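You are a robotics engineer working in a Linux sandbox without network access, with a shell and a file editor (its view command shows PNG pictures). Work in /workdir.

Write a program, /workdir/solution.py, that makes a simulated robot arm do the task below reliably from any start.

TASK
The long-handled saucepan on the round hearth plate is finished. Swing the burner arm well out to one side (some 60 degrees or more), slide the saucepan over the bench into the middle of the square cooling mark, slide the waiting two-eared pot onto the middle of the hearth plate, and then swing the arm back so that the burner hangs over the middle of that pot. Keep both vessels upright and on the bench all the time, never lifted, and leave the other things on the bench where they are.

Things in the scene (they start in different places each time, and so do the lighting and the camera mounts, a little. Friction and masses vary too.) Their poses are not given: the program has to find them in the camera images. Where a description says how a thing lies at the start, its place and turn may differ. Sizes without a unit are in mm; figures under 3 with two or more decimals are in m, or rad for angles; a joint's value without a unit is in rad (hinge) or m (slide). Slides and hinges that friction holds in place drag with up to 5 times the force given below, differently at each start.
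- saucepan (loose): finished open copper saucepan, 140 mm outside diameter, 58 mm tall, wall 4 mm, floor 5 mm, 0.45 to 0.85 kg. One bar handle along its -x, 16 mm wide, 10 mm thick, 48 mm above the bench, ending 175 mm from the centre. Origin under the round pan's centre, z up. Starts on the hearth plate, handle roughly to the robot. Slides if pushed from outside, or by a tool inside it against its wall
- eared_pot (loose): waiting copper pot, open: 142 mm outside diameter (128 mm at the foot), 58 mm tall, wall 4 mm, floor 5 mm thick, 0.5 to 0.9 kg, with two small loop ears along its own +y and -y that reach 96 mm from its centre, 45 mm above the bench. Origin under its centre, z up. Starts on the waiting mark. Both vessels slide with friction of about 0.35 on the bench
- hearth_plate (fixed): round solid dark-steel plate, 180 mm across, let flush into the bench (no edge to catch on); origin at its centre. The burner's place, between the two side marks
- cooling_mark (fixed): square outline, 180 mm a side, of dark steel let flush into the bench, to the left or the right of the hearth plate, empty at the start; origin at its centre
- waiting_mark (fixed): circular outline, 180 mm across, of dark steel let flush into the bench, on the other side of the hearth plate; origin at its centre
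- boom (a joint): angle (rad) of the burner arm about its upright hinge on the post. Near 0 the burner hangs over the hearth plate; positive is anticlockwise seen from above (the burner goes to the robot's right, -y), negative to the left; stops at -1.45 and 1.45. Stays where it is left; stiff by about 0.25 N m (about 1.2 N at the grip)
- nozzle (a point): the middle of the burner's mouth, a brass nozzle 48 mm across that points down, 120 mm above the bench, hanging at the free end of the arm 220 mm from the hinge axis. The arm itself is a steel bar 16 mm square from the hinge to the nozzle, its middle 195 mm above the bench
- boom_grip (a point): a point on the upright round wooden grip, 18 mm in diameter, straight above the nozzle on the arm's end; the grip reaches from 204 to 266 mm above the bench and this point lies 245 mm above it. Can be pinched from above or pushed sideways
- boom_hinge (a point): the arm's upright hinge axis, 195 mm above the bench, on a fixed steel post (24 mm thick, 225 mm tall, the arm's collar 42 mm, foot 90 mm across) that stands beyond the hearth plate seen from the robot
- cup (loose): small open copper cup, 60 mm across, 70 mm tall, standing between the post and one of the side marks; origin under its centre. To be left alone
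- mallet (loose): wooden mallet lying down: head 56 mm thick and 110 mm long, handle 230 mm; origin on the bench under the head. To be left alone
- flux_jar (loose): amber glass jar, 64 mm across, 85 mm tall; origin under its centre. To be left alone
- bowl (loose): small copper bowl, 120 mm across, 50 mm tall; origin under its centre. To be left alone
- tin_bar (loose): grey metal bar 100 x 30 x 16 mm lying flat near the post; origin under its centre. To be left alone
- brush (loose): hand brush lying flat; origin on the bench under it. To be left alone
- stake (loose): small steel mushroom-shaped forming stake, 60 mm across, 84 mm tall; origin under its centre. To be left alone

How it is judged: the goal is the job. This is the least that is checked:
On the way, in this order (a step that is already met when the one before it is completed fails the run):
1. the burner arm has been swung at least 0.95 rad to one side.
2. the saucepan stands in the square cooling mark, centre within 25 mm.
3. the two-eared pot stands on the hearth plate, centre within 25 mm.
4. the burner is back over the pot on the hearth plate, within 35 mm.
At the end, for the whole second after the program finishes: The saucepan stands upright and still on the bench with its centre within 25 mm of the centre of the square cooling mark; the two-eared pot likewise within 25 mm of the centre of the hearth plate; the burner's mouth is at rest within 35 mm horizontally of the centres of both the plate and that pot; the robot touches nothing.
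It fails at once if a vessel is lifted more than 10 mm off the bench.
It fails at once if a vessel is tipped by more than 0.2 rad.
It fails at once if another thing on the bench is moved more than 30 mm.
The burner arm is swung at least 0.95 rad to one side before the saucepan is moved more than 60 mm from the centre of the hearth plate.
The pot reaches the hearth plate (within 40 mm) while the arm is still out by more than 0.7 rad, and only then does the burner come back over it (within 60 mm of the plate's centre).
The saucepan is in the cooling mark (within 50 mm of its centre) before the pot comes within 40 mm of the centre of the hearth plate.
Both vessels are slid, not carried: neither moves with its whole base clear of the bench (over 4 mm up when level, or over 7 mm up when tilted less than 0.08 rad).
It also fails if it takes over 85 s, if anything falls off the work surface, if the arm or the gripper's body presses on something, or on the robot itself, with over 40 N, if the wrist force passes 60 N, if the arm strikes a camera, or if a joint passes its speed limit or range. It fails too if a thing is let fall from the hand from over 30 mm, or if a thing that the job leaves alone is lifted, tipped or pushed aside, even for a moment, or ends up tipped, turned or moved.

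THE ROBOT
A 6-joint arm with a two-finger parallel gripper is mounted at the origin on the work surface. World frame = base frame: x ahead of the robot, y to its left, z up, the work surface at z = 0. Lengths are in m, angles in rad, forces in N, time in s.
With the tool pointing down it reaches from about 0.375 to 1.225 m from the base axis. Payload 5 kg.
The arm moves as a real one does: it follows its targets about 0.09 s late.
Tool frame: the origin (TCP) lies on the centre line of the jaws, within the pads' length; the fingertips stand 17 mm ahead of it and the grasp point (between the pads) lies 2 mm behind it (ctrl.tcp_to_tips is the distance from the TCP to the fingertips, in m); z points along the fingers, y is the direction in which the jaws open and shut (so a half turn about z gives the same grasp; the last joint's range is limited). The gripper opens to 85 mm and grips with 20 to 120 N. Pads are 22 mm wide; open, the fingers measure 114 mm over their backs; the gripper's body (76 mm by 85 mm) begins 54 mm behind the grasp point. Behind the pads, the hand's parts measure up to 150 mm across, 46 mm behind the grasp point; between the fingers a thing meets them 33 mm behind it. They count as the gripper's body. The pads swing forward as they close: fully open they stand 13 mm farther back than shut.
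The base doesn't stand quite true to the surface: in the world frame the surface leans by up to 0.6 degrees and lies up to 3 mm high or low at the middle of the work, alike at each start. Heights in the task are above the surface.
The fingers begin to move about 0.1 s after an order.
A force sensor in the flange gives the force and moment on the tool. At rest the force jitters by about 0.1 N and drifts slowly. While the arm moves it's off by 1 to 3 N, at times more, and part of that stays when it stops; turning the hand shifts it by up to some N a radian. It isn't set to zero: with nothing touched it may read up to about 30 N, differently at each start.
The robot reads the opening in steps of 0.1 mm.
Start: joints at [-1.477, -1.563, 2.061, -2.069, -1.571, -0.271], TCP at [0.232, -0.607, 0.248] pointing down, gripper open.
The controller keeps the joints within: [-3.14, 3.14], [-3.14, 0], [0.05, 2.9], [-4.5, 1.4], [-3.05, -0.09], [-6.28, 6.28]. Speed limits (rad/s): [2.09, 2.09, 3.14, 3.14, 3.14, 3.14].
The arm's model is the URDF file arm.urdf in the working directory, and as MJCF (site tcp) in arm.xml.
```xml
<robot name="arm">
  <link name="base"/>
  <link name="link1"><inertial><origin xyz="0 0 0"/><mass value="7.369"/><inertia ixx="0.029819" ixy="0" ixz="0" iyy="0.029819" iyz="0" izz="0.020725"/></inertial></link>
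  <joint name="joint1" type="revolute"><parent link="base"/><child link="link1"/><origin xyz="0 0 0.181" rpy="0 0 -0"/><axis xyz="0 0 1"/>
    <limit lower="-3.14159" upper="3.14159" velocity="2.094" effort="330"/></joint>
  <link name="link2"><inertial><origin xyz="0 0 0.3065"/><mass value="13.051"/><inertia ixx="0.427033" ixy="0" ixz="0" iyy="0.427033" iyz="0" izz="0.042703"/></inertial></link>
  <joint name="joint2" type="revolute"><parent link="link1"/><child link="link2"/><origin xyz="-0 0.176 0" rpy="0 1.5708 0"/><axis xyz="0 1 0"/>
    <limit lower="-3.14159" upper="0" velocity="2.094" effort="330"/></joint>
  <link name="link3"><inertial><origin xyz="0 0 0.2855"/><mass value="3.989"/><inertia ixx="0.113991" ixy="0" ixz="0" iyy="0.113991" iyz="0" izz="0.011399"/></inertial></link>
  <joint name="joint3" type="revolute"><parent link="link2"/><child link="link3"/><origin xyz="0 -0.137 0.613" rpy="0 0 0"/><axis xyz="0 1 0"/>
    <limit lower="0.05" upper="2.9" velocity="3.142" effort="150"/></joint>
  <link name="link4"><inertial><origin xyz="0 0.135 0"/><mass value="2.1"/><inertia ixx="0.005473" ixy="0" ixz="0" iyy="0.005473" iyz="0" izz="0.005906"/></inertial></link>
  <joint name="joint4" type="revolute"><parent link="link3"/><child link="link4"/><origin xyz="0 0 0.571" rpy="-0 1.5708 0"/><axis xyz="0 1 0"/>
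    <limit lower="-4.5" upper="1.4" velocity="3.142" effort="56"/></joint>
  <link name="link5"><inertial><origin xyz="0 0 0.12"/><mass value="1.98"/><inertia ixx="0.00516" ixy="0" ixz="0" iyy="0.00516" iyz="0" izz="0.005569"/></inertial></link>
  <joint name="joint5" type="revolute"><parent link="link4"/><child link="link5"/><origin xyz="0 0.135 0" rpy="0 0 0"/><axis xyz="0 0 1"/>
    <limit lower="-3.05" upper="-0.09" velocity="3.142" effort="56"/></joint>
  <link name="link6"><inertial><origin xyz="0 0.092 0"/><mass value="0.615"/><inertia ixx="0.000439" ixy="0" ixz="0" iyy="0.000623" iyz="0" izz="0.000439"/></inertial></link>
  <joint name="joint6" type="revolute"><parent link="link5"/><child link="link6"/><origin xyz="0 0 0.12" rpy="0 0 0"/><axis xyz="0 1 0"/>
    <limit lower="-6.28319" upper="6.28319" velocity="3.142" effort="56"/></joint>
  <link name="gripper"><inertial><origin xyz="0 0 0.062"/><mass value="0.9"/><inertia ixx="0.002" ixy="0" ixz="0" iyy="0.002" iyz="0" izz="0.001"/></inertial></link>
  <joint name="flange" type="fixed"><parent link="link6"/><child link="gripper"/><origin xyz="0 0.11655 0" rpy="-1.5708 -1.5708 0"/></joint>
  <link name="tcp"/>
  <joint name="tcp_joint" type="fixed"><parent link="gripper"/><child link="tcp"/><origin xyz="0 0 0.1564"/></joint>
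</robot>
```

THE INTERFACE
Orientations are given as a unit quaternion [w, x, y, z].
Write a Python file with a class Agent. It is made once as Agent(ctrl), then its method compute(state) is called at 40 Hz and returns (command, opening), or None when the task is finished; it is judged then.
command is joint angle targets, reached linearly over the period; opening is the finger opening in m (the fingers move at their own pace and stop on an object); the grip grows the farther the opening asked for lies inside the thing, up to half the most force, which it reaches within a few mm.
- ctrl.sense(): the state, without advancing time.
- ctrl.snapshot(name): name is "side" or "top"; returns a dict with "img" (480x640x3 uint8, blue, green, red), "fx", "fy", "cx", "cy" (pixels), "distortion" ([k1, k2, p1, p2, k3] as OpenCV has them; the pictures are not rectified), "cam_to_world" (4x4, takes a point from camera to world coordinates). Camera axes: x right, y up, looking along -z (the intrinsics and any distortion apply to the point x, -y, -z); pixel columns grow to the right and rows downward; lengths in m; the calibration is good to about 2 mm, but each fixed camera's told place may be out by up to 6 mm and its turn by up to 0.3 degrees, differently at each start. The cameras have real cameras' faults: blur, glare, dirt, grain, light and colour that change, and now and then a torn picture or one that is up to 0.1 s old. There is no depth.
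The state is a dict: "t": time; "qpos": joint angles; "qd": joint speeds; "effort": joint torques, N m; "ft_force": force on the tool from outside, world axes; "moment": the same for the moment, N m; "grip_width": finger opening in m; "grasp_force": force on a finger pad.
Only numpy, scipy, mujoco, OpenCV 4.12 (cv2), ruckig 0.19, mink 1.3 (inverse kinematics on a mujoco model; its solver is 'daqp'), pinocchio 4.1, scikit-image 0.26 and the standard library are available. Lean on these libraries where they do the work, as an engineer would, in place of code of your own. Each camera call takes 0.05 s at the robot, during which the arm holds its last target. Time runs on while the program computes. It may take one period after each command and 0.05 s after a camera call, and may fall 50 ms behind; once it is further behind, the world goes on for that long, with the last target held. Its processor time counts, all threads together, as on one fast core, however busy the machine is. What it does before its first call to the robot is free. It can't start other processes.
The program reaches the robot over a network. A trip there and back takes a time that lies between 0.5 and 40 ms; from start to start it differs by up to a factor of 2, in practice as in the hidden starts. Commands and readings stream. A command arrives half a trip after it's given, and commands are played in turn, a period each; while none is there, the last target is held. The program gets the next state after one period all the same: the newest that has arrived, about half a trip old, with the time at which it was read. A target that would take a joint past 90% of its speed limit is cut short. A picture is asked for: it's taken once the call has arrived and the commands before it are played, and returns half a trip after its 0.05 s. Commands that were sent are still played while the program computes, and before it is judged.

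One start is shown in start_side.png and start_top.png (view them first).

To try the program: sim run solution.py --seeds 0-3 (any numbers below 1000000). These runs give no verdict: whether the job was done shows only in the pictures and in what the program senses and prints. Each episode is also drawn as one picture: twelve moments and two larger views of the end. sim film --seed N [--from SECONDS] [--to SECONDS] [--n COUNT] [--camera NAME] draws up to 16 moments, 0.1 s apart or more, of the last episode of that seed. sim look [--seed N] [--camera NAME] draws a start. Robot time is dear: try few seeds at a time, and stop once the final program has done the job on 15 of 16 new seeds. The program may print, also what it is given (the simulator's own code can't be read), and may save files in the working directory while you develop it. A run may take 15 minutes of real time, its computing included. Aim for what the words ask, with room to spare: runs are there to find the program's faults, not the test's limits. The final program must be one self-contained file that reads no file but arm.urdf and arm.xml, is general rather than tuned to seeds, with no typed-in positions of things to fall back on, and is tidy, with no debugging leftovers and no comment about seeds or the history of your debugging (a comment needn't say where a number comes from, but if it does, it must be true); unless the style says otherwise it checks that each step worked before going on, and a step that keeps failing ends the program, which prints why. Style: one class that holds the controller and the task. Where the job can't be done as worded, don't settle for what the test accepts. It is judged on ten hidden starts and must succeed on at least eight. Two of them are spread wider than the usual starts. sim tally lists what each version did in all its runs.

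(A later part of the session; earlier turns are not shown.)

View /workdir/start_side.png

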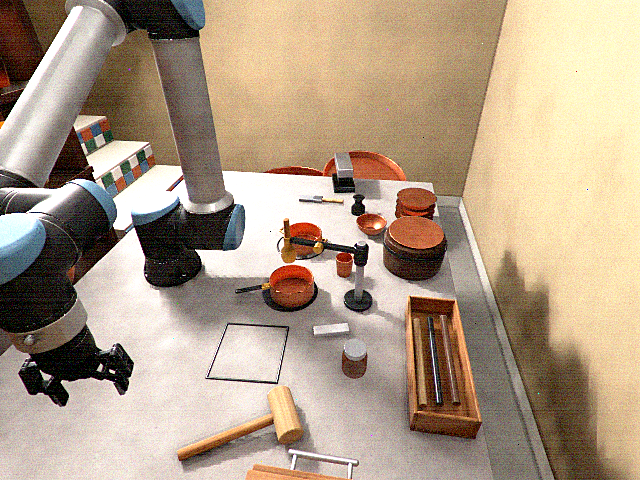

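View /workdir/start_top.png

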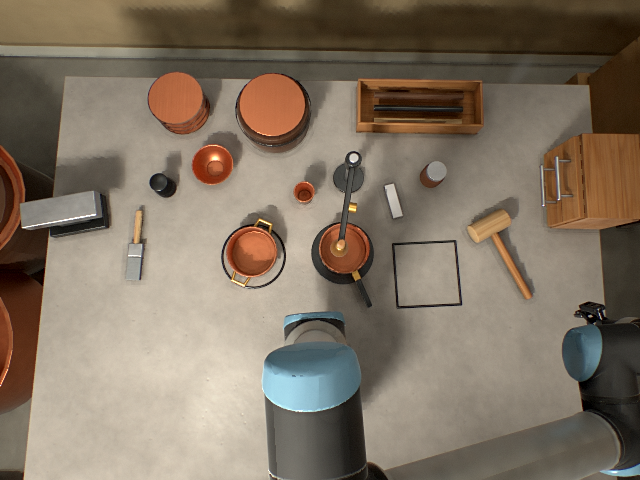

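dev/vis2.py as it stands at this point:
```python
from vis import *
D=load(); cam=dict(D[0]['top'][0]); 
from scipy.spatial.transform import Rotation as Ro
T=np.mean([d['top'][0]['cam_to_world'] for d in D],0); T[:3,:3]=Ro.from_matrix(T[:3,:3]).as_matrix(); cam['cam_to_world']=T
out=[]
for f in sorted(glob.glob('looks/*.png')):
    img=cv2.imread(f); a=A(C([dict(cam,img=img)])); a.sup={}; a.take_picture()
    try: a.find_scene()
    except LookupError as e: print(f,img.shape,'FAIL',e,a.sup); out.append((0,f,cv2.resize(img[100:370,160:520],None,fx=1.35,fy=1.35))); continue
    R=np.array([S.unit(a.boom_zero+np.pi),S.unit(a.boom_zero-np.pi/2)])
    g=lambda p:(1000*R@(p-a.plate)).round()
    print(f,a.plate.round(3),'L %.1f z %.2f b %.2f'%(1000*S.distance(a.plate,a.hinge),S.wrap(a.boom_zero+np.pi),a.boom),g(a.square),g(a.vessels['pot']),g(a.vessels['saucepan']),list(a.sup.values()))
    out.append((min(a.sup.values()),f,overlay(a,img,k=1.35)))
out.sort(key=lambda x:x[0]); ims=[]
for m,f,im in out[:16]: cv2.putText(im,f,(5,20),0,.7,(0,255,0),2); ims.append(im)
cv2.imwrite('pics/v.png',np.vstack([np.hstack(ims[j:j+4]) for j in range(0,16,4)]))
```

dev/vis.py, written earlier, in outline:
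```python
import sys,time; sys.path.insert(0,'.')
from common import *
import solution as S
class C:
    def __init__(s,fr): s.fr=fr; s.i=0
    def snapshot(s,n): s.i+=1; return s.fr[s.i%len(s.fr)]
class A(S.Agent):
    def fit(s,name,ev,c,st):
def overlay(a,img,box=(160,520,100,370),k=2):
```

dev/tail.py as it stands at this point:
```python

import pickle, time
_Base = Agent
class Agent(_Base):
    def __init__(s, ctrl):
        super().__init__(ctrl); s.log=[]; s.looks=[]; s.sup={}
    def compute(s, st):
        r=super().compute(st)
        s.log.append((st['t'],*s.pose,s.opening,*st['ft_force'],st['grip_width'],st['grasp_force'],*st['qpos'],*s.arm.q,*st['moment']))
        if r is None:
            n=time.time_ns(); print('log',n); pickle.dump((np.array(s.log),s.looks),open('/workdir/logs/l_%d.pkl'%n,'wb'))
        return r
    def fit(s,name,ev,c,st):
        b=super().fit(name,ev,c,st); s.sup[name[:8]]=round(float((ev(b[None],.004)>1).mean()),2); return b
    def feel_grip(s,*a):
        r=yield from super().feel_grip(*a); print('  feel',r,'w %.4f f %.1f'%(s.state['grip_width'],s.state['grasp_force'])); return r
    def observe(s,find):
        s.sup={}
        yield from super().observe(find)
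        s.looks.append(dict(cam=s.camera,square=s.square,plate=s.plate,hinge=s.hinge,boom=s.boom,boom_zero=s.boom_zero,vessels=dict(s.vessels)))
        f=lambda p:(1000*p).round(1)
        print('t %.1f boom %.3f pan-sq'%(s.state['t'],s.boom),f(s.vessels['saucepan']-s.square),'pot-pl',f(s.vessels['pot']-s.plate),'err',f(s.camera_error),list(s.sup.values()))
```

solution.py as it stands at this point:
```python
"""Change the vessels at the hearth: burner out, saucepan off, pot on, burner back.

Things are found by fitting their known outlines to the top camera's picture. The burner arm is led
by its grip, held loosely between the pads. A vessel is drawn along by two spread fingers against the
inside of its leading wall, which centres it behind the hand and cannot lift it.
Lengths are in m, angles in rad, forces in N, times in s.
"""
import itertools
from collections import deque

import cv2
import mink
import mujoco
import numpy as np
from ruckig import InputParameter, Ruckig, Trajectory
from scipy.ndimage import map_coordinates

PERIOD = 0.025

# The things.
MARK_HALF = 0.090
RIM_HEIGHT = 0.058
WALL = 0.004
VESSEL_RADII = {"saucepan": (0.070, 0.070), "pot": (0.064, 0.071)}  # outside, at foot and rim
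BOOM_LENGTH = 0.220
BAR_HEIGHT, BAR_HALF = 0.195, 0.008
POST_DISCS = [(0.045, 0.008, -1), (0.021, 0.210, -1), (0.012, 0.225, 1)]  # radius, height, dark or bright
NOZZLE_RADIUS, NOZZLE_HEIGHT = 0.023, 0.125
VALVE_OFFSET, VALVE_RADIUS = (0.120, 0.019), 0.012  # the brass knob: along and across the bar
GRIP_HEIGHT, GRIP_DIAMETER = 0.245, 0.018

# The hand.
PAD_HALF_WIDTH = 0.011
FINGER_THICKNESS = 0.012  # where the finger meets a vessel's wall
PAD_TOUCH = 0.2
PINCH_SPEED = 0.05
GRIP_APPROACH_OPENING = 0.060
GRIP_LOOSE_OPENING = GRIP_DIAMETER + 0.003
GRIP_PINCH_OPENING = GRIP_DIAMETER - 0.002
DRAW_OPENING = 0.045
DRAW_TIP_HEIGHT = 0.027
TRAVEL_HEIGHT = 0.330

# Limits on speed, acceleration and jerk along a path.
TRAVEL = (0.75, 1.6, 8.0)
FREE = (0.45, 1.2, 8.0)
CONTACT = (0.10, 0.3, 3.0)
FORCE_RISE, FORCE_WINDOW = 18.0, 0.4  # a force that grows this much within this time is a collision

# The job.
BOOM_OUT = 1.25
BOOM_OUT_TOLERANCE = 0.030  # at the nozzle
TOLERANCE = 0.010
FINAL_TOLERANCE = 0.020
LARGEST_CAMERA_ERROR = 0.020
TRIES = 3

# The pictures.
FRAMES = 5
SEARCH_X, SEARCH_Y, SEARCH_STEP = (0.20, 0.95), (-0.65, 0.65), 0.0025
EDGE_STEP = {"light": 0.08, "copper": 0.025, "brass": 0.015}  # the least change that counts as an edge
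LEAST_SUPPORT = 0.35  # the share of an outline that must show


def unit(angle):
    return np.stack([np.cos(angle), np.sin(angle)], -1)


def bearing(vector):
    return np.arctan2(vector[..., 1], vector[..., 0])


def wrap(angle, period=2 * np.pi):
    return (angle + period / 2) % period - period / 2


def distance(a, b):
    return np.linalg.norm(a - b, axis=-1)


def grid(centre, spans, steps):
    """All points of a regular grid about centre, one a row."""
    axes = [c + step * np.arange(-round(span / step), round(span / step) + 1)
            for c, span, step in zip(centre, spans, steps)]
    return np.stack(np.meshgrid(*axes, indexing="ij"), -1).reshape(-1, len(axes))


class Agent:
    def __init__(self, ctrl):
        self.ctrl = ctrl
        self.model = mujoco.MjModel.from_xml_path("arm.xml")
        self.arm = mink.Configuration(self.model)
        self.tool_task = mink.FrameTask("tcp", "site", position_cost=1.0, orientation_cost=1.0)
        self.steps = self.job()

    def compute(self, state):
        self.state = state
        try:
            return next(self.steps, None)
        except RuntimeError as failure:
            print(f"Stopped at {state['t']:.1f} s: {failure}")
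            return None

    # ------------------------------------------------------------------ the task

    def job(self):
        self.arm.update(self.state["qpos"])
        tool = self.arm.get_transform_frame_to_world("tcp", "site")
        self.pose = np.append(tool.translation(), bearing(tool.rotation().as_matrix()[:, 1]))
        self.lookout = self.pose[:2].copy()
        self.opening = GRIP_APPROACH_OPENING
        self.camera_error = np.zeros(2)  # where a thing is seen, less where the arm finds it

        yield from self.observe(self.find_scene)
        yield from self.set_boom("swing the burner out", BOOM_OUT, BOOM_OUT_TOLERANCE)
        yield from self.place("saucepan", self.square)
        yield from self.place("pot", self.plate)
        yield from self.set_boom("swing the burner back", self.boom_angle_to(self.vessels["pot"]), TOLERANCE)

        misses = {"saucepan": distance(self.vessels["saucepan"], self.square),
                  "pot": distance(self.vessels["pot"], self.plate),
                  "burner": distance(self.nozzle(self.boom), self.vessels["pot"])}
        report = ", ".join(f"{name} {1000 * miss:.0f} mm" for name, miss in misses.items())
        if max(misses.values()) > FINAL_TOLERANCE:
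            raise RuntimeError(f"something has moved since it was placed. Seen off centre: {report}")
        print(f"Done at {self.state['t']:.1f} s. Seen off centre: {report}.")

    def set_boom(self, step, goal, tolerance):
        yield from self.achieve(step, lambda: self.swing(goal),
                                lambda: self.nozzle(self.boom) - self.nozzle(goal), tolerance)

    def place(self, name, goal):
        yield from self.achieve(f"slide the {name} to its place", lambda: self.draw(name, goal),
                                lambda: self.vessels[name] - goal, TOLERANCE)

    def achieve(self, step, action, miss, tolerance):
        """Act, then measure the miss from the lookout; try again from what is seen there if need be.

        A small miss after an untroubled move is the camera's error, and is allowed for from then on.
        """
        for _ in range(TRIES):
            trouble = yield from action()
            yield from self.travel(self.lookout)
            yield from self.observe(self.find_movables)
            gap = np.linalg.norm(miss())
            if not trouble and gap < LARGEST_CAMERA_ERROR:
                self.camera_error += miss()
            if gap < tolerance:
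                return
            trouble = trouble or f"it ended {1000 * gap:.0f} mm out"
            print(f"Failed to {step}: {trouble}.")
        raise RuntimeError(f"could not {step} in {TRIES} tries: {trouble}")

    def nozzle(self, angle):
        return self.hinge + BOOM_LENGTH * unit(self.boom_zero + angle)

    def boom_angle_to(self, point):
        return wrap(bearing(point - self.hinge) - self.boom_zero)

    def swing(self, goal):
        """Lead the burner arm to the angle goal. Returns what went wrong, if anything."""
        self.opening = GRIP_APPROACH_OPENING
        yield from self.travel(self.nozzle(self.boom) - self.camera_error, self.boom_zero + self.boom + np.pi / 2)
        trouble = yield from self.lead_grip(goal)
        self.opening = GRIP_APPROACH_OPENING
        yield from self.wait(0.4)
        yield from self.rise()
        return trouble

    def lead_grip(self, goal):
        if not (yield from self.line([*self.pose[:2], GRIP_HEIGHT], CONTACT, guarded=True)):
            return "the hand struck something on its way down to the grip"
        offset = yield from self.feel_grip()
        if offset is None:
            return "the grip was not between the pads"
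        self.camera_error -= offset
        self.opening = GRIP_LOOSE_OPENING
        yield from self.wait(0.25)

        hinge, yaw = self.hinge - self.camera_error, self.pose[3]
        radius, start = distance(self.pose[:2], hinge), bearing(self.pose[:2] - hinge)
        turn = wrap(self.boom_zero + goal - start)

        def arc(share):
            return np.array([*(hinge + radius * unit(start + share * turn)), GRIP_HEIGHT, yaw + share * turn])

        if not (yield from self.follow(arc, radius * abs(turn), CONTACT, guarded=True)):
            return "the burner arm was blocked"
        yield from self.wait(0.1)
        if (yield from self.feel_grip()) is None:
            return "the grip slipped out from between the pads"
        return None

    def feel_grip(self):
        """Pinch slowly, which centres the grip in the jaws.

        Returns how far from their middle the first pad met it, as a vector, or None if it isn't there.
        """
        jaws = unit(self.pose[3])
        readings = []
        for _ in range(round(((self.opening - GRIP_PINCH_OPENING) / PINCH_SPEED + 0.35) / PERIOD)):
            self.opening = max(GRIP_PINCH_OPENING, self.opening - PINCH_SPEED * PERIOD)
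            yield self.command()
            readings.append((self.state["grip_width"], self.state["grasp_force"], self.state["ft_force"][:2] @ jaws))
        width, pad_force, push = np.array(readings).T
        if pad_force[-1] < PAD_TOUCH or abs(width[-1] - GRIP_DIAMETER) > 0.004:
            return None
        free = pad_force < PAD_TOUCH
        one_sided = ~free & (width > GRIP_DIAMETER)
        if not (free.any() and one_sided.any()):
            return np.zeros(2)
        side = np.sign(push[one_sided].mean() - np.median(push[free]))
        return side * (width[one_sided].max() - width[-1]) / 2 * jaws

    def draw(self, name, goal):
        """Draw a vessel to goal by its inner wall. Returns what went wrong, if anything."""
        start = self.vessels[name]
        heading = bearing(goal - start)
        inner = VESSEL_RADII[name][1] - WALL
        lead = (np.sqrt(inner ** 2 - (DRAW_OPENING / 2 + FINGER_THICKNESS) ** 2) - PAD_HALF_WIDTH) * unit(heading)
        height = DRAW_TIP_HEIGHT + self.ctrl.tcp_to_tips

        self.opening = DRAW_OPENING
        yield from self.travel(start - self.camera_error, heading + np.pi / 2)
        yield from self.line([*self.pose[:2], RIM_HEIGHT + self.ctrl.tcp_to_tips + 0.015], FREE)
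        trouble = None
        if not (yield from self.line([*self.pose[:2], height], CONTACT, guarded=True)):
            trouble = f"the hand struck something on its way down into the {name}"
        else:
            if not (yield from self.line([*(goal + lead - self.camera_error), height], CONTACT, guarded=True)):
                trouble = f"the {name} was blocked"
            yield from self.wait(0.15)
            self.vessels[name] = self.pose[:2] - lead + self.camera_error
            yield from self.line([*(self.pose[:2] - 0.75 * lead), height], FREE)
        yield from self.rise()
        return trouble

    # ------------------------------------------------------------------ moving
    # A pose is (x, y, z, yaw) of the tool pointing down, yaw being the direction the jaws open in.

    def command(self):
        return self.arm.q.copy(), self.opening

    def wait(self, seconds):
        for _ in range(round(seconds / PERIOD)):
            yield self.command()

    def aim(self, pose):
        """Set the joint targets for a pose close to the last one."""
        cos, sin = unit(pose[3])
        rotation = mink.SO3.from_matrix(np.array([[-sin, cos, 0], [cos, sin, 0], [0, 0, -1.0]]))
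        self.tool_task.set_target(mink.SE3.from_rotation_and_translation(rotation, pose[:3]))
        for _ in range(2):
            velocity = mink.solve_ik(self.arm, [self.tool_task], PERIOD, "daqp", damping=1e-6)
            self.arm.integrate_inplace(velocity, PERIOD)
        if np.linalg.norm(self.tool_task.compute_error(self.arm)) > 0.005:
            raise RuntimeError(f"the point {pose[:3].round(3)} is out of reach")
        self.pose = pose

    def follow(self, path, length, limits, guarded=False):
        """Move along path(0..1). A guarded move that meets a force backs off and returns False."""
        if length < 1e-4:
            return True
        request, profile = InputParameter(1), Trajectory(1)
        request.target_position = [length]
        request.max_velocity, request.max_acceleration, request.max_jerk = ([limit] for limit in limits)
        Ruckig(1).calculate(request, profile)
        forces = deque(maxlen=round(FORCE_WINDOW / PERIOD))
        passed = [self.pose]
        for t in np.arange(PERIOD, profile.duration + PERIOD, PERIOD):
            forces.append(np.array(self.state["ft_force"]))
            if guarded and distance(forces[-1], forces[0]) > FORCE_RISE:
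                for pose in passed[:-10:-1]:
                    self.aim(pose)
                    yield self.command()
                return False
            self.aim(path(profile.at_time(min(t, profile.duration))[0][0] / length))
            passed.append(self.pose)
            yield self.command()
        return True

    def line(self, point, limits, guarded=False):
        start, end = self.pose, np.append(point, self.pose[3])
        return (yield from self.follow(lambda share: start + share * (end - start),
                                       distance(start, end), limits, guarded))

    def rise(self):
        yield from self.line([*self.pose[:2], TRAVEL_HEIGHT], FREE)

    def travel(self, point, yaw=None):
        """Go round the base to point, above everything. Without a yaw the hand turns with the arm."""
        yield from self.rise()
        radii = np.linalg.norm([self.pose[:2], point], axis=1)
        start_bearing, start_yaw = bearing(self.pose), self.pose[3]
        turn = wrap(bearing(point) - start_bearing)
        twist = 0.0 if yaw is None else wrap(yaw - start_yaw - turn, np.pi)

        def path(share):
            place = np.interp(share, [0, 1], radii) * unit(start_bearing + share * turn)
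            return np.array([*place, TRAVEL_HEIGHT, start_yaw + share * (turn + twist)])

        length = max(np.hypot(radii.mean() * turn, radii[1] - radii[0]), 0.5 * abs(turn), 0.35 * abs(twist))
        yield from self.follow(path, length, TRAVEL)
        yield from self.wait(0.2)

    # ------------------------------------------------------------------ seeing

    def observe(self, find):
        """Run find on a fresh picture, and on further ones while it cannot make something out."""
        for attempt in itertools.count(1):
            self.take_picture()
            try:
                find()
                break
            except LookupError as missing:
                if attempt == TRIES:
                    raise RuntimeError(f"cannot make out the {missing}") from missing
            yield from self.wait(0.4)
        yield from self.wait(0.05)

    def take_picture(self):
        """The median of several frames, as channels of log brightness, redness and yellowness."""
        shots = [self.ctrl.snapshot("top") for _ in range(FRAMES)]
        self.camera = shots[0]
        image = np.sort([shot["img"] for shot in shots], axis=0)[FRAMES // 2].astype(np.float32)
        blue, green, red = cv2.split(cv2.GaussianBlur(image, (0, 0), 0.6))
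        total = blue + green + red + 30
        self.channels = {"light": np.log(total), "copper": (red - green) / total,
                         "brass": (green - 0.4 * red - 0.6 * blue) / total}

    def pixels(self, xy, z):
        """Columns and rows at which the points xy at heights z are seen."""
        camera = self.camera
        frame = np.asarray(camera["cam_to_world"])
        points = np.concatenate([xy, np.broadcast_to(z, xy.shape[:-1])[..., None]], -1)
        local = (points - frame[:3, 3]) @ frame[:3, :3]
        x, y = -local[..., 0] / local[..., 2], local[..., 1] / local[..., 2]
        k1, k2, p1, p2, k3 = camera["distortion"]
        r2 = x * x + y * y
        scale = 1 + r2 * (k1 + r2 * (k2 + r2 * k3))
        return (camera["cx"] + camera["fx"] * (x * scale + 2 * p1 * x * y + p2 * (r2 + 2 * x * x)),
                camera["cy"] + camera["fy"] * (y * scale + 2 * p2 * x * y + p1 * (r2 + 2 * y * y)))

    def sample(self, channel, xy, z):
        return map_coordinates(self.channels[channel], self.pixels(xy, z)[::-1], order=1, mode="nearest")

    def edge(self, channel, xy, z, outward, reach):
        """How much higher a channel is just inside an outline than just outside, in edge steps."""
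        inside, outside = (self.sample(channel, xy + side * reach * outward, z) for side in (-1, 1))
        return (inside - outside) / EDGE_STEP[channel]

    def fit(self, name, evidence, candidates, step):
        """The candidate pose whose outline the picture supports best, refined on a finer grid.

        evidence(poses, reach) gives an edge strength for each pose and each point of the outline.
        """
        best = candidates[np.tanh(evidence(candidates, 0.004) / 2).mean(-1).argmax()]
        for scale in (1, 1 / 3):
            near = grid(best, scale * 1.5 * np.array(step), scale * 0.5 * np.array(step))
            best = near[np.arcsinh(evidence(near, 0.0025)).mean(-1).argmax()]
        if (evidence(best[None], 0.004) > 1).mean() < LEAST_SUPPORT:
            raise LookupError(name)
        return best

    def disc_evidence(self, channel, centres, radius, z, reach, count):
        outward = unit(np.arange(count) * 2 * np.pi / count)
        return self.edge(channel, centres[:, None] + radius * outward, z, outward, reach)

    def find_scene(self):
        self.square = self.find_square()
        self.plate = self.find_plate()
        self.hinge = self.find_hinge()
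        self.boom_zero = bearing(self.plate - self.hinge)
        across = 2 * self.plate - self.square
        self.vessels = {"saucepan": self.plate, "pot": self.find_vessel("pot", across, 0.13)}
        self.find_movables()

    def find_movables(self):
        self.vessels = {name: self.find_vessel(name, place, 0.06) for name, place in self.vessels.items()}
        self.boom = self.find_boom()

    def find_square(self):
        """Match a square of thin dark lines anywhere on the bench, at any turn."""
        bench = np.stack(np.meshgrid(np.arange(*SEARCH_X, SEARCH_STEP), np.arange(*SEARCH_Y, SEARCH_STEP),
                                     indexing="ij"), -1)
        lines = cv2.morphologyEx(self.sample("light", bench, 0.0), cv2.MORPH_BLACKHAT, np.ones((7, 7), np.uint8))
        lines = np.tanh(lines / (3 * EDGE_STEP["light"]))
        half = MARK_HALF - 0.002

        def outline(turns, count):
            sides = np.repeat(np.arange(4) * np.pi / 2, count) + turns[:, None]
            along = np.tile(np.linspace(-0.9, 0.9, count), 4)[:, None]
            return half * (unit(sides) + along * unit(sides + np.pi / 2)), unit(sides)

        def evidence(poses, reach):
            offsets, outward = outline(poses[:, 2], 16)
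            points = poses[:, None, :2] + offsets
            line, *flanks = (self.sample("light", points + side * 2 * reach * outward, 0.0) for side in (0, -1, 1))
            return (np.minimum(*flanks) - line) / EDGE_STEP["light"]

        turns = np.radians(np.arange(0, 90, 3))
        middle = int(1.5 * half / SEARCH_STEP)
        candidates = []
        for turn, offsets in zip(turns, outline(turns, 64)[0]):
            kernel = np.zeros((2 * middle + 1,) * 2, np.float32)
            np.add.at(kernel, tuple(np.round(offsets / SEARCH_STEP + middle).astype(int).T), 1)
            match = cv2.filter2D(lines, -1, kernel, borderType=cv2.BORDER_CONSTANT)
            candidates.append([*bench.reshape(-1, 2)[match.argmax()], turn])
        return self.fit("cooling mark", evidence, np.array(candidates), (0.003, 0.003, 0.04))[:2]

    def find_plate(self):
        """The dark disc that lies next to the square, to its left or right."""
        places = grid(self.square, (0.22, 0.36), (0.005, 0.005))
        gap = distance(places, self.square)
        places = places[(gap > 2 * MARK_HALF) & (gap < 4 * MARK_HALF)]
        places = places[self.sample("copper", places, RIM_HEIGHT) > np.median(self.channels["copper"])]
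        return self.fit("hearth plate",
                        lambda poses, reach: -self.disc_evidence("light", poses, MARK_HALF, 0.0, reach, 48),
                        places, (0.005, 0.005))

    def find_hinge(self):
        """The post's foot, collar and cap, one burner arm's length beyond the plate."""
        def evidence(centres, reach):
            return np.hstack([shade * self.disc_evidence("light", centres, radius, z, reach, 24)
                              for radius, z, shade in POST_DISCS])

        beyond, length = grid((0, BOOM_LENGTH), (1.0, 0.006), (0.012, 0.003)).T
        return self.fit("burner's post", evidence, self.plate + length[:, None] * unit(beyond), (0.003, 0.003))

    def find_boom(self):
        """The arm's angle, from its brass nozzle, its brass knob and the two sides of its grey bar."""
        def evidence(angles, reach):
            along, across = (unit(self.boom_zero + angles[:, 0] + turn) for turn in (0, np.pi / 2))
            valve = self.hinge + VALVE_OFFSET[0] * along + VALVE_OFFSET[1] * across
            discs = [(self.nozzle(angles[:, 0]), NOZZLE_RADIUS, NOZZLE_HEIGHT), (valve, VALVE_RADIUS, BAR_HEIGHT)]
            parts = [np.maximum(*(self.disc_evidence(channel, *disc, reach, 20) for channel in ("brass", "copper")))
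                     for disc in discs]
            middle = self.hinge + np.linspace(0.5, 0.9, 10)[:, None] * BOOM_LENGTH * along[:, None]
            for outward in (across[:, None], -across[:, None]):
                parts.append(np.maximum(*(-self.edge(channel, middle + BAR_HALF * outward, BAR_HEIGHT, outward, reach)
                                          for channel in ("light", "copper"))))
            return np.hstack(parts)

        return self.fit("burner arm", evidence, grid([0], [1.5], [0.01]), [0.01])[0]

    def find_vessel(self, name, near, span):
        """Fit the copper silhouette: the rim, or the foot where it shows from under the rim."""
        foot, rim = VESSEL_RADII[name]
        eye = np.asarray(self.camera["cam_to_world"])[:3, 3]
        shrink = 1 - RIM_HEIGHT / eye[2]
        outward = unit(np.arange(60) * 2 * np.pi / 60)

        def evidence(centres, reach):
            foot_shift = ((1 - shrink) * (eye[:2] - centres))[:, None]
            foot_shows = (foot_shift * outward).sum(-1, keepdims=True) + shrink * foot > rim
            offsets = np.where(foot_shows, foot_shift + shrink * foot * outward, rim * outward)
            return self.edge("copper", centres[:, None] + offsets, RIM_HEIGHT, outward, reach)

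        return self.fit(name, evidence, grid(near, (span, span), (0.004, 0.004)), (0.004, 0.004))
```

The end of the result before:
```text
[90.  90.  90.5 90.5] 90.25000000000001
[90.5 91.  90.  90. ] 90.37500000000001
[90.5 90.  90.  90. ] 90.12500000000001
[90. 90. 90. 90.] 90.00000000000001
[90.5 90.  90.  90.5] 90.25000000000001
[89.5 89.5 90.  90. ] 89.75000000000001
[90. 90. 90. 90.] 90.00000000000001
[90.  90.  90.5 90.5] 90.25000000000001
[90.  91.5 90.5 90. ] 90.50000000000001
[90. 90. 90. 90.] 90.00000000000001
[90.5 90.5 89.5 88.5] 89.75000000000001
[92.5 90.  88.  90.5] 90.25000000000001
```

```bash
cd /workdir; python - <<'E'
s=open('solution.py').read()
def rep(a,b):
    global s
    assert s.count(a)==1,a
    s=s.replace(a,b)
rep("        half = MARK_HALF - 0.002\n","")
rep("return half * (","return MARK_HALF * (")
rep("int(1.5 * half /","int(1.5 * MARK_HALF /")
rep('''            line, *flanks = (self.sample("light", points + side * 2 * reach * outward, 0.0) for side in (0, -1, 1))
            return (np.minimum(*flanks) - line) / EDGE_STEP["light"]
''','''            inner, *line, outer = (self.sample("light", points + shift * reach * outward, 0.0)
                                   for shift in (-2.5, -0.4, 0, 0.4, 2.5))
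            return (np.minimum(inner, outer) - np.min(line, axis=0)) / EDGE_STEP["light"]
''')
rep('''        places = places[self.sample("copper", places, RIM_HEIGHT) > np.median(self.channels["copper"])]
''','')
open('solution.py','w').write(s)
E
python dev/vis2.py > dev/o.txt; grep -c . dev/o.txt; grep FAIL dev/o.txt; awk -F'[' '{print $NF}' dev/o.txt | tr -d '],' | python -c "
import sys,numpy as np; a=np.loadtxt(sys.stdin); print(np.sort(a,0)[:4])"
cat > dev/stress.py <<'E'
from vis import *
D=load(); rng=np.random.default_rng(0); E=[]
def run(fr):
    a=A(C(fr)); a.sup={}; a.take_picture(); a.find_scene()
    return np.array([a.square,a.plate,a.hinge,a.vessels['pot'],a.vessels['saucepan'],a.nozzle(a.boom)]),a
for i,d in enumerate(D):
    ref,_=run(d['top'])
    for k in range(4):
        yy,xx=np.mgrid[:480,:640]; c=rng.uniform([220,140],[460,300])
        glare=rng.uniform(60,170)*np.exp(-((xx-c[0])**2+(yy-c[1])**2)/2/rng.uniform(25,80)**2)[...,None]
        g=rng.uniform(.4,1.25)*rng.uniform(.85,1.15,3); bl=rng.uniform(.3,1.2); n=rng.uniform(2,10)
        fr=[dict(f,img=np.clip(cv2.GaussianBlur(f['img'].astype('f'),(0,0),bl)*g+glare*(k%2)+rng.normal(0,n,(480,640,3)),0,255).astype(np.uint8)) for f in d['top']]
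        try:
            r,a=run(fr); e=1000*S.distance(r,ref); E.append(e)
            if e.max()>4: print(i,k,e.round(1),a.sup)
        except LookupError as e: print(i,k,'FAIL',e); cv2.imwrite(f'pics/f_{i}_{k}.png',fr[0]['img'])
print(np.percentile(E,[50,95,100],axis=0).round(1),len(E))
E
python dev/stress.py
```

```text
80
[[0.94 0.81 0.54 0.95 0.93 0.78]
 [0.97 0.81 0.54 0.97 0.93 0.83]
 [1.   0.83 0.57 0.97 0.95 0.83]
 [1.   0.83 0.61 0.97 0.95 0.85]]
5 3 [5.000e-01 5.000e-01 2.000e-01 7.000e-01 2.000e-01 2.886e+02] {'cooling mark': 1.0, 'hearth plate': 0.92, "burner's post": 0.49, 'pot': 1.0, 'saucepan': 0.93, 'burner arm': 0.38}
7 1 [0.  0.8 6.1 0.3 1.8 5.1] {'cooling mark': 1.0, 'hearth plate': 0.94, "burner's post": 0.72, 'pot': 1.0, 'saucepan': 0.97, 'burner arm': 0.98}
8 0 [0.  0.  5.8 2.1 1.3 5.1] {'cooling mark': 1.0, 'hearth plate': 0.98, "burner's post": 0.75, 'pot': 1.0, 'saucepan': 0.97, 'burner arm': 0.98}
9 1 [0.  0.8 0.7 6.4 1.1 0.3] {'cooling mark': 1.0, 'hearth plate': 0.94, "burner's post": 0.89, 'pot': 0.53, 'saucepan': 0.97, 'burner arm': 0.87}
11 3 FAIL saucepan
20 1 [0.5 0.5 0.  4.5 2.5 0.2] {'cooling mark': 1.0, 'hearth plate': 0.96, "burner's post": 0.81, 'pot': 0.62, 'saucepan': 0.97, 'burner arm': 0.87}
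[[  0.    0.5   0.5   0.7   0.8   0.6]
 [  0.6   1.2   1.7   2.1   2.2   2.6]
 [  0.7   1.9   6.1   6.4   3.4 288.6]] 95
```

```bash
cd /workdir; python - <<'E'
s=open('solution.py').read()
def rep(a,b):
    global s
    assert s.count(a)==1,a
    s=s.replace(a,b)
a=s.index("    def find_hinge"); b=s.index("    def find_boom")
s=s[:a]+'''    def find_hinge(self):
        """The post's foot, collar and cap, one burner arm's length beyond the plate."""
        def evidence(bearings, reach):
            centres = self.plate + BOOM_LENGTH * unit(bearings[:, 0])
            return np.hstack([shade * self.disc_evidence("light", centres, radius, z, reach, 24)
                              for radius, z, shade in POST_DISCS])

        beyond = self.fit("burner's post", evidence, grid([0], [1.2], [0.01]), [0.01])[0]
        return self.plate + BOOM_LENGTH * unit(beyond)

'''+s[b:]
rep('grid([0], [1.5], [0.01]), [0.01])[0]','np.arange(*BOOM_SEARCH, 0.01)[:, None], [0.01])[0]')
rep('EDGE_STEP = {','BOOM_SEARCH = (-0.6, 1.5)  # it starts near 0 and is only swung to the positive side\nEDGE_STEP = {')
open('solution.py','w').write(s)
E
python dev/stress.py; python dev/vis.py | awk '{print $(NF-3)}' | xargs
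python - <<'E'
s=open('/workdir/dev/tail.py').read()
s=s.replace("print('  feel',r,","print('  feel',None if r is None else (1000*r).round(1),")
open('/workdir/dev/tail.py','w').write(s)
E
rm logs/*; cat solution.py dev/tail.py > dev/dbg.py; sim run dev/dbg.py --seeds 1,4,139,167
```

```text
5 3 [5.000e-01 5.000e-01 5.000e-01 7.000e-01 2.000e-01 2.876e+02] {'cooling mark': 1.0, 'hearth plate': 0.92, "burner's post": 0.49, 'pot': 1.0, 'saucepan': 0.93, 'burner arm': 0.38}
9 1 [0.  0.8 0.8 6.4 1.1 0.5] {'cooling mark': 1.0, 'hearth plate': 0.94, "burner's post": 0.81, 'pot': 0.53, 'saucepan': 0.97, 'burner arm': 0.83}
11 3 FAIL saucepan
20 1 [0.5 0.5 0.1 4.5 2.5 0.2] {'cooling mark': 1.0, 'hearth plate': 0.96, "burner's post": 0.83, 'pot': 0.62, 'saucepan': 0.97, 'burner arm': 0.88}
[[  0.    0.5   0.5   0.7   0.8   0.6]
 [  0.6   1.2   1.5   2.1   2.2   2.2]
 [  0.7   1.9   2.1   6.4   3.4 287.6]] 95
0.92, 0.89, 0.86, 0.56, 0.89, 0.69, 0.74, 0.75, 0.78, 0.88, 0.83, 0.82, 0.74, 0.75, 0.9, 0.69, 0.92, 0.9, 0.88, 0.79, 0.82, 0.88, 0.89, 0.89,
seed 1: ran (48.43 s, 0.56 s of it while the program computed)
  peaks (forces smoothed over 0.04 s; joint_speed as a share of its limit): {'wrist_N': 6.5, 'joint_speed': 0.59}
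  printed:
    t 0.9 boom 0.055 pan-sq [  62.3 -235.8] pot-pl [  -7.  -242.5] err [0. 0.] [1.0, 0.94, 0.54, 1.0, 0.97, 0.83]
      feel [  2.2 -12.1] w 0.0170 f 46.7
      feel [0. 0.] w 0.0170 f 46.8
    t 13.2 boom 1.237 pan-sq [  61.7 -235.8] pot-pl [  -7.  -242.5] err [-2.2 12.1] [1.0, 1.0, 0.92]
    t 24.7 boom 1.237 pan-sq [ 0.7 -4. ] pot-pl [  -7.  -242.5] err [-5.1 12.7] [0.97, 1.0, 0.9]
    t 35.6 boom 1.237 pan-sq [ 0.7 -4. ] pot-pl [-0.7  0. ] err [-4.4  8.7] [0.97, 1.0, 0.9]
      feel [ 1.  -0.2] w 0.0170 f 46.8
      feel [0. 0.] w 0.0170 f 46.6
    t 47.1 boom -0.007 pan-sq [ 0.7 -4. ] pot-pl [-0.   0.7] err [-6.1  8.9] [0.97, 0.98, 0.83]
    Done at 47.1 s. Seen off centre: saucepan 4 mm, pot 1 mm, burner 1 mm.
    log 1799216634295970587
seed 4: ran (48.53 s, 0.3 s of it while the program computed)
  peaks (forces smoothed over 0.04 s; joint_speed as a share of its limit): {'wrist_N': 7.15, 'joint_speed': 0.58}
  printed:
    t 0.6 boom 0.038 pan-sq [  19.5 -259.5] pot-pl [ -32.5 -256.8] err [0. 0.] [1.0, 0.94, 0.75, 1.0, 0.97, 0.95]
      feel [-0.  -1.7] w 0.0170 f 46.6
      feel [0. 0.] w 0.0170 f 46.8
    t 12.8 boom 1.227 pan-sq [  19.5 -259.5] pot-pl [ -32.5 -257.5] err [0.  1.7] [1.0, 1.0, 1.0]
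    t 24.6 boom 1.227 pan-sq [ 2.  -9.3] pot-pl [ -32.5 -257.5] err [-4.8  3.5] [0.95, 1.0, 1.0]
    t 35.7 boom 1.227 pan-sq [  1.3 -10. ] pot-pl [-2.   0.7] err [-2.8 -5.8] [0.93, 1.0, 1.0]
      feel [ 3.3 -1.3] w 0.0170 f 46.8
      feel [0. 0.] w 0.0170 f 46.6
    t 47.2 boom -0.023 pan-sq [ 1.3 -9.3] pot-pl [-2.   1.3] err [-8.1 -3.8] [0.95, 0.98, 0.97]
    Done at 47.2 s. Seen off centre: saucepan 9 mm, pot 2 mm, burner 4 mm.
    log 1799216629235894143
seed 139: ran (46.96 s, 0.34 s of it while the program computed)
  peaks (forces smoothed over 0.04 s; joint_speed as a share of its limit): {'wrist_N': 6.49, 'joint_speed': 0.56}
  printed:
    t 0.7 boom 0.092 pan-sq [ -99.2 -241.7] pot-pl [-145.8 -195. ] err [0. 0.] [0.97, 0.81, 0.88, 1.0, 0.97, 0.95]
      feel [0. 0.] w 0.0170 f 46.6
      feel [-1.3  1.5] w 0.0170 f 46.7
    t 12.3 boom 1.277 pan-sq [ -99.2 -241.7] pot-pl [-145.8 -195. ] err [0. 0.] [1.0, 1.0, 0.93]
    t 23.8 boom 1.275 pan-sq [ 0.7 -2.7] pot-pl [-145.8 -195. ] err [ 4.  -4.3] [0.98, 1.0, 0.95]
    t 34.5 boom 1.275 pan-sq [ 0.7 -2. ] pot-pl [0.  0.7] err [ 4.6 -7. ] [1.0, 1.0, 0.95]
      feel [ 1.6 -1.7] w 0.0170 f 46.7
      feel [0. 0.] w 0.0170 f 46.7
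    t 45.6 boom -0.017 pan-sq [ 0.7 -2.7] pot-pl [-0.7  0.7] err [ 3.  -4.6] [1.0, 0.97, 0.93]
    Done at 45.6 s. Seen off centre: saucepan 3 mm, pot 1 mm, burner 4 mm.
    log 1799216631952856947
seed 167: ran (49.68 s, 0.58 s of it while the program computed)
  peaks (forces smoothed over 0.04 s; joint_speed as a share of its limit): {'wrist_N': 8.26, 'joint_speed': 0.61}
  printed:
    t 0.9 boom -0.102 pan-sq [-84.5 234.8] pot-pl [-123.8  194.8] err [0. 0.] [1.0, 0.96, 0.78, 0.98, 0.97, 0.95]
      feel [0. 0.] w 0.0170 f 46.6
      feel [0. 0.] w 0.0170 f 46.8
    t 13.7 boom 1.267 pan-sq [-85.2 234.2] pot-pl [-123.2  194.8] err [0. 0.] [1.0, 0.98, 0.92]
    t 24.8 boom 1.267 pan-sq [ 0.7 -4.7] pot-pl [-123.2  195.5] err [3.6 0.5] [0.98, 0.98, 0.93]
    t 36.5 boom 1.268 pan-sq [ 0.  -4.7] pot-pl [0.  0.7] err [ 4.3 -4.2] [1.0, 1.0, 0.92]
      feel [0. 0.] w 0.0170 f 46.8
      feel [0. 0.] w 0.0170 f 46.5
    t 48.4 boom -0.018 pan-sq [ 0.7 -4. ] pot-pl [0.  1.3] err [ 4.3 -3.5] [0.98, 0.97, 0.97]
    Done at 48.4 s. Seen off centre: saucepan 4 mm, pot 1 mm, burner 3 mm.
    log 1799216631426375131
seed 1 drawn, picture: /workdir/pics/film_30_1.png
seed 4 drawn, picture: /workdir/pics/film_30_4.png
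seed 139 drawn, picture: /workdir/pics/film_30_139.png
seed 167 drawn, picture: /workdir/pics/film_30_167.png
4 run
```

View /workdir/pics/film_30_167.png

View /workdir/pics/film_30_139.png

```bash
cd /workdir; cat > dev/diff.py <<'E'
from vis import *
rows=[]
for f in sys.argv[1:]:
    L,looks=pickle.load(open(f,'rb')); a,b=(cv2.resize(l['cam']['img'][110:360,110:560],None,fx=1.4,fy=1.4) for l in(looks[0],looks[-1]))
    rows.append(np.hstack([a,b,cv2.addWeighted(a,.5,255-b,.5,0)]))
    print(f,'min radius %.3f'%np.hypot(L[:,1],L[:,2]).min(),L[:,11:17].min(0).round(2),L[:,11:17].max(0).round(2))
cv2.imwrite('pics/d.png',np.vstack(rows))
E
python dev/diff.py logs/*
```

View /workdir/pics/d.png

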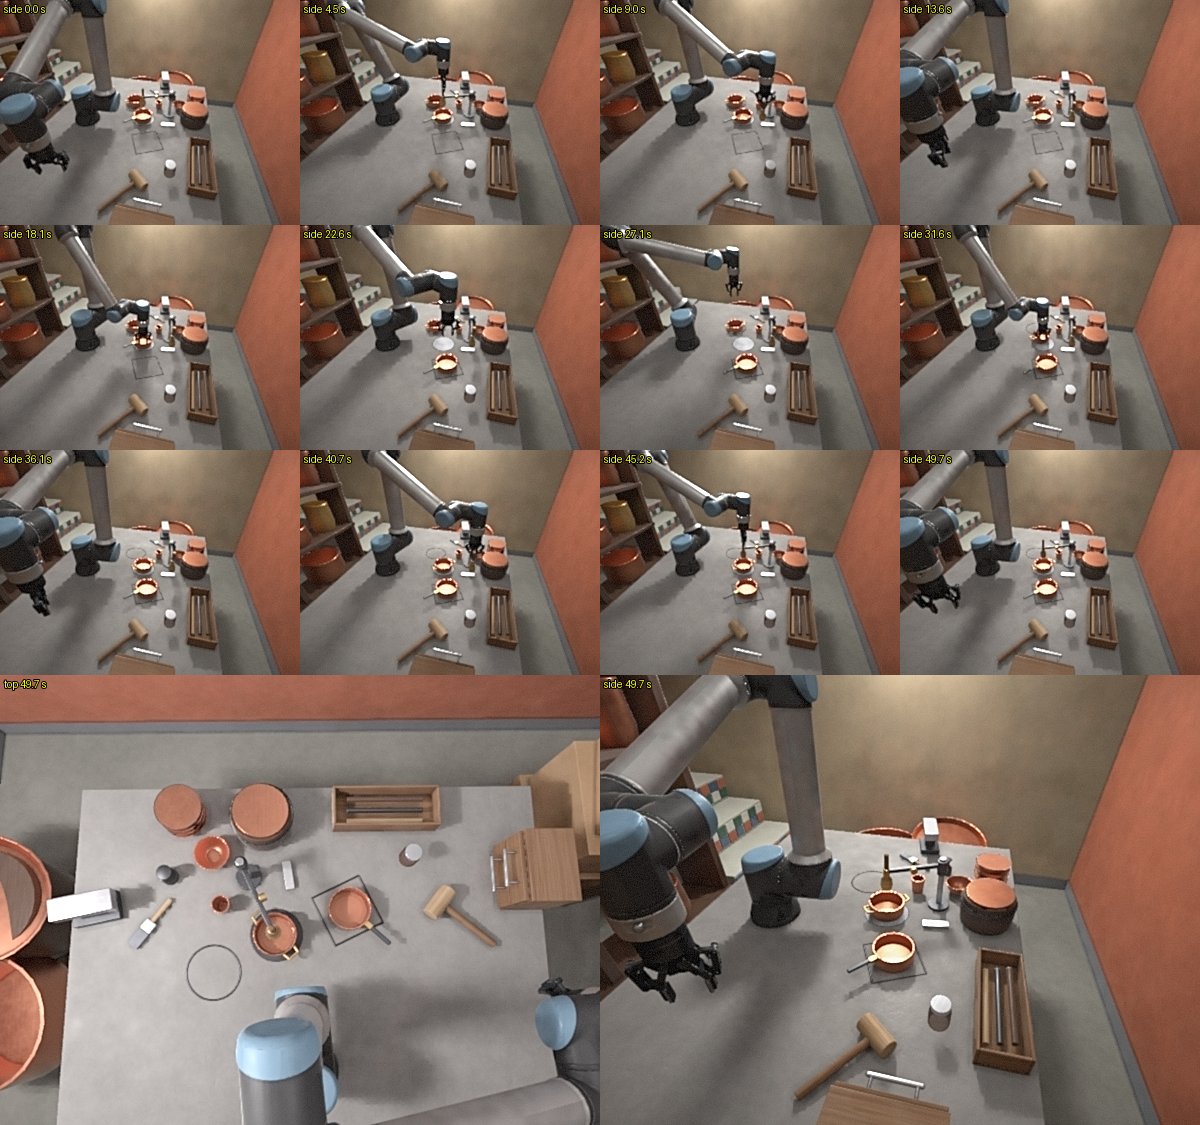

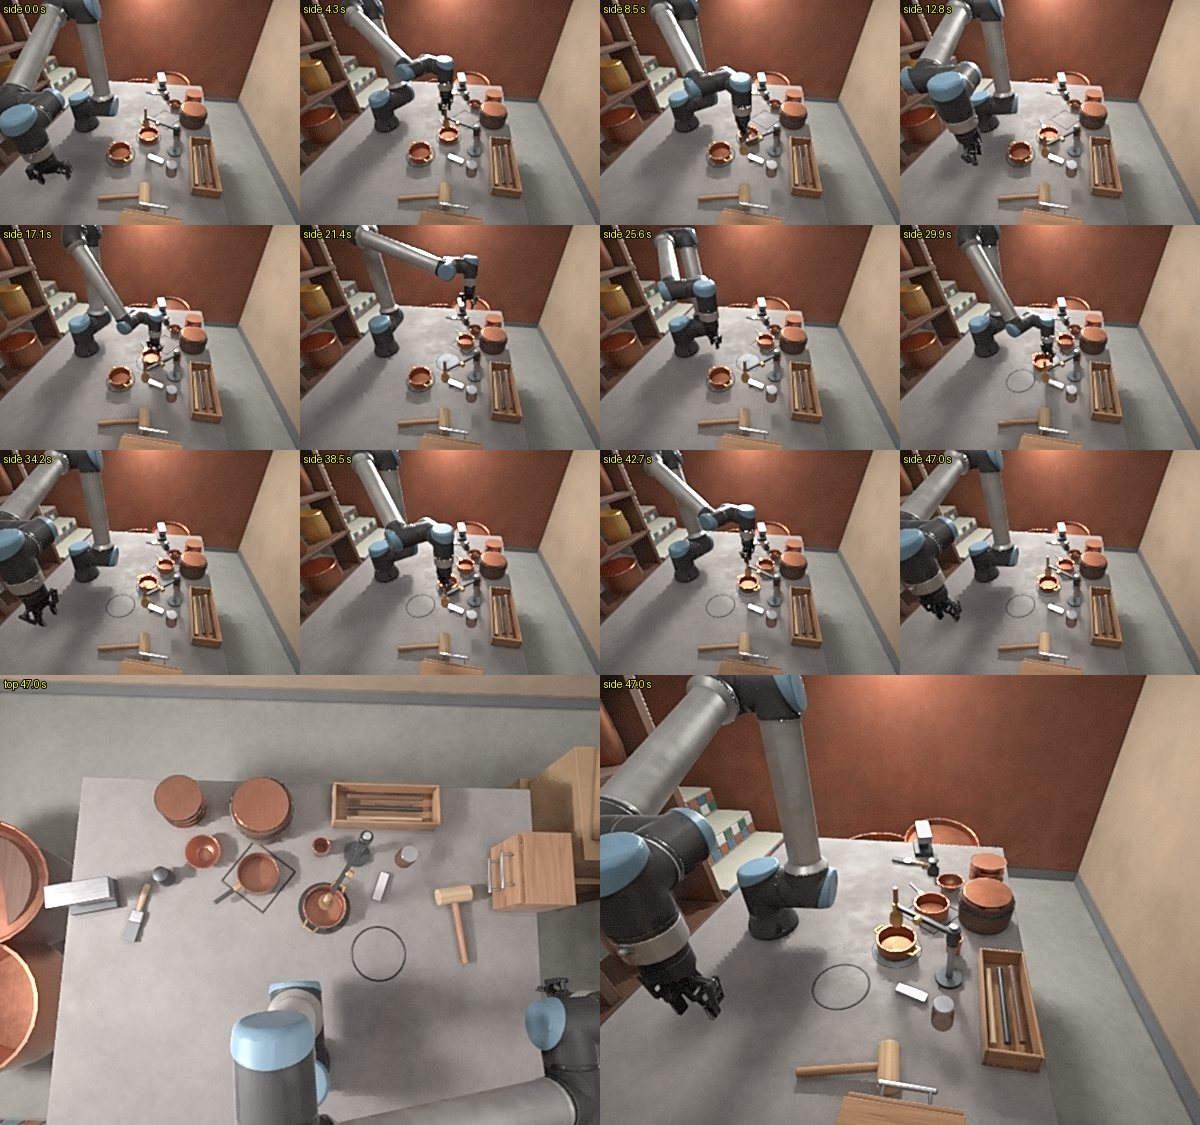

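```text
logs/l_1799216629235894143.pkl min radius 0.490 [-1.48 -1.91  1.94 -2.56 -1.57 -2.21] [ 0.31 -1.38  2.52 -1.85 -1.57 -0.15]
logs/l_1799216631426375131.pkl min radius 0.420 [-1.48 -2.05  1.95 -2.56 -1.57 -2.57] [ 0.36 -1.43  2.64 -1.78 -1.57 -0.27]
logs/l_1799216631952856947.pkl min radius 0.444 [-1.48 -2.02  1.96 -2.56 -1.57 -1.96] [ 0.04 -1.29  2.6  -1.8  -1.57  0.11]
logs/l_1799216634295970587.pkl min radius 0.491 [-1.48 -1.9   1.89 -2.56 -1.57 -2.28] [ 0.26 -1.45  2.52 -1.85 -1.57 -0.27]
```

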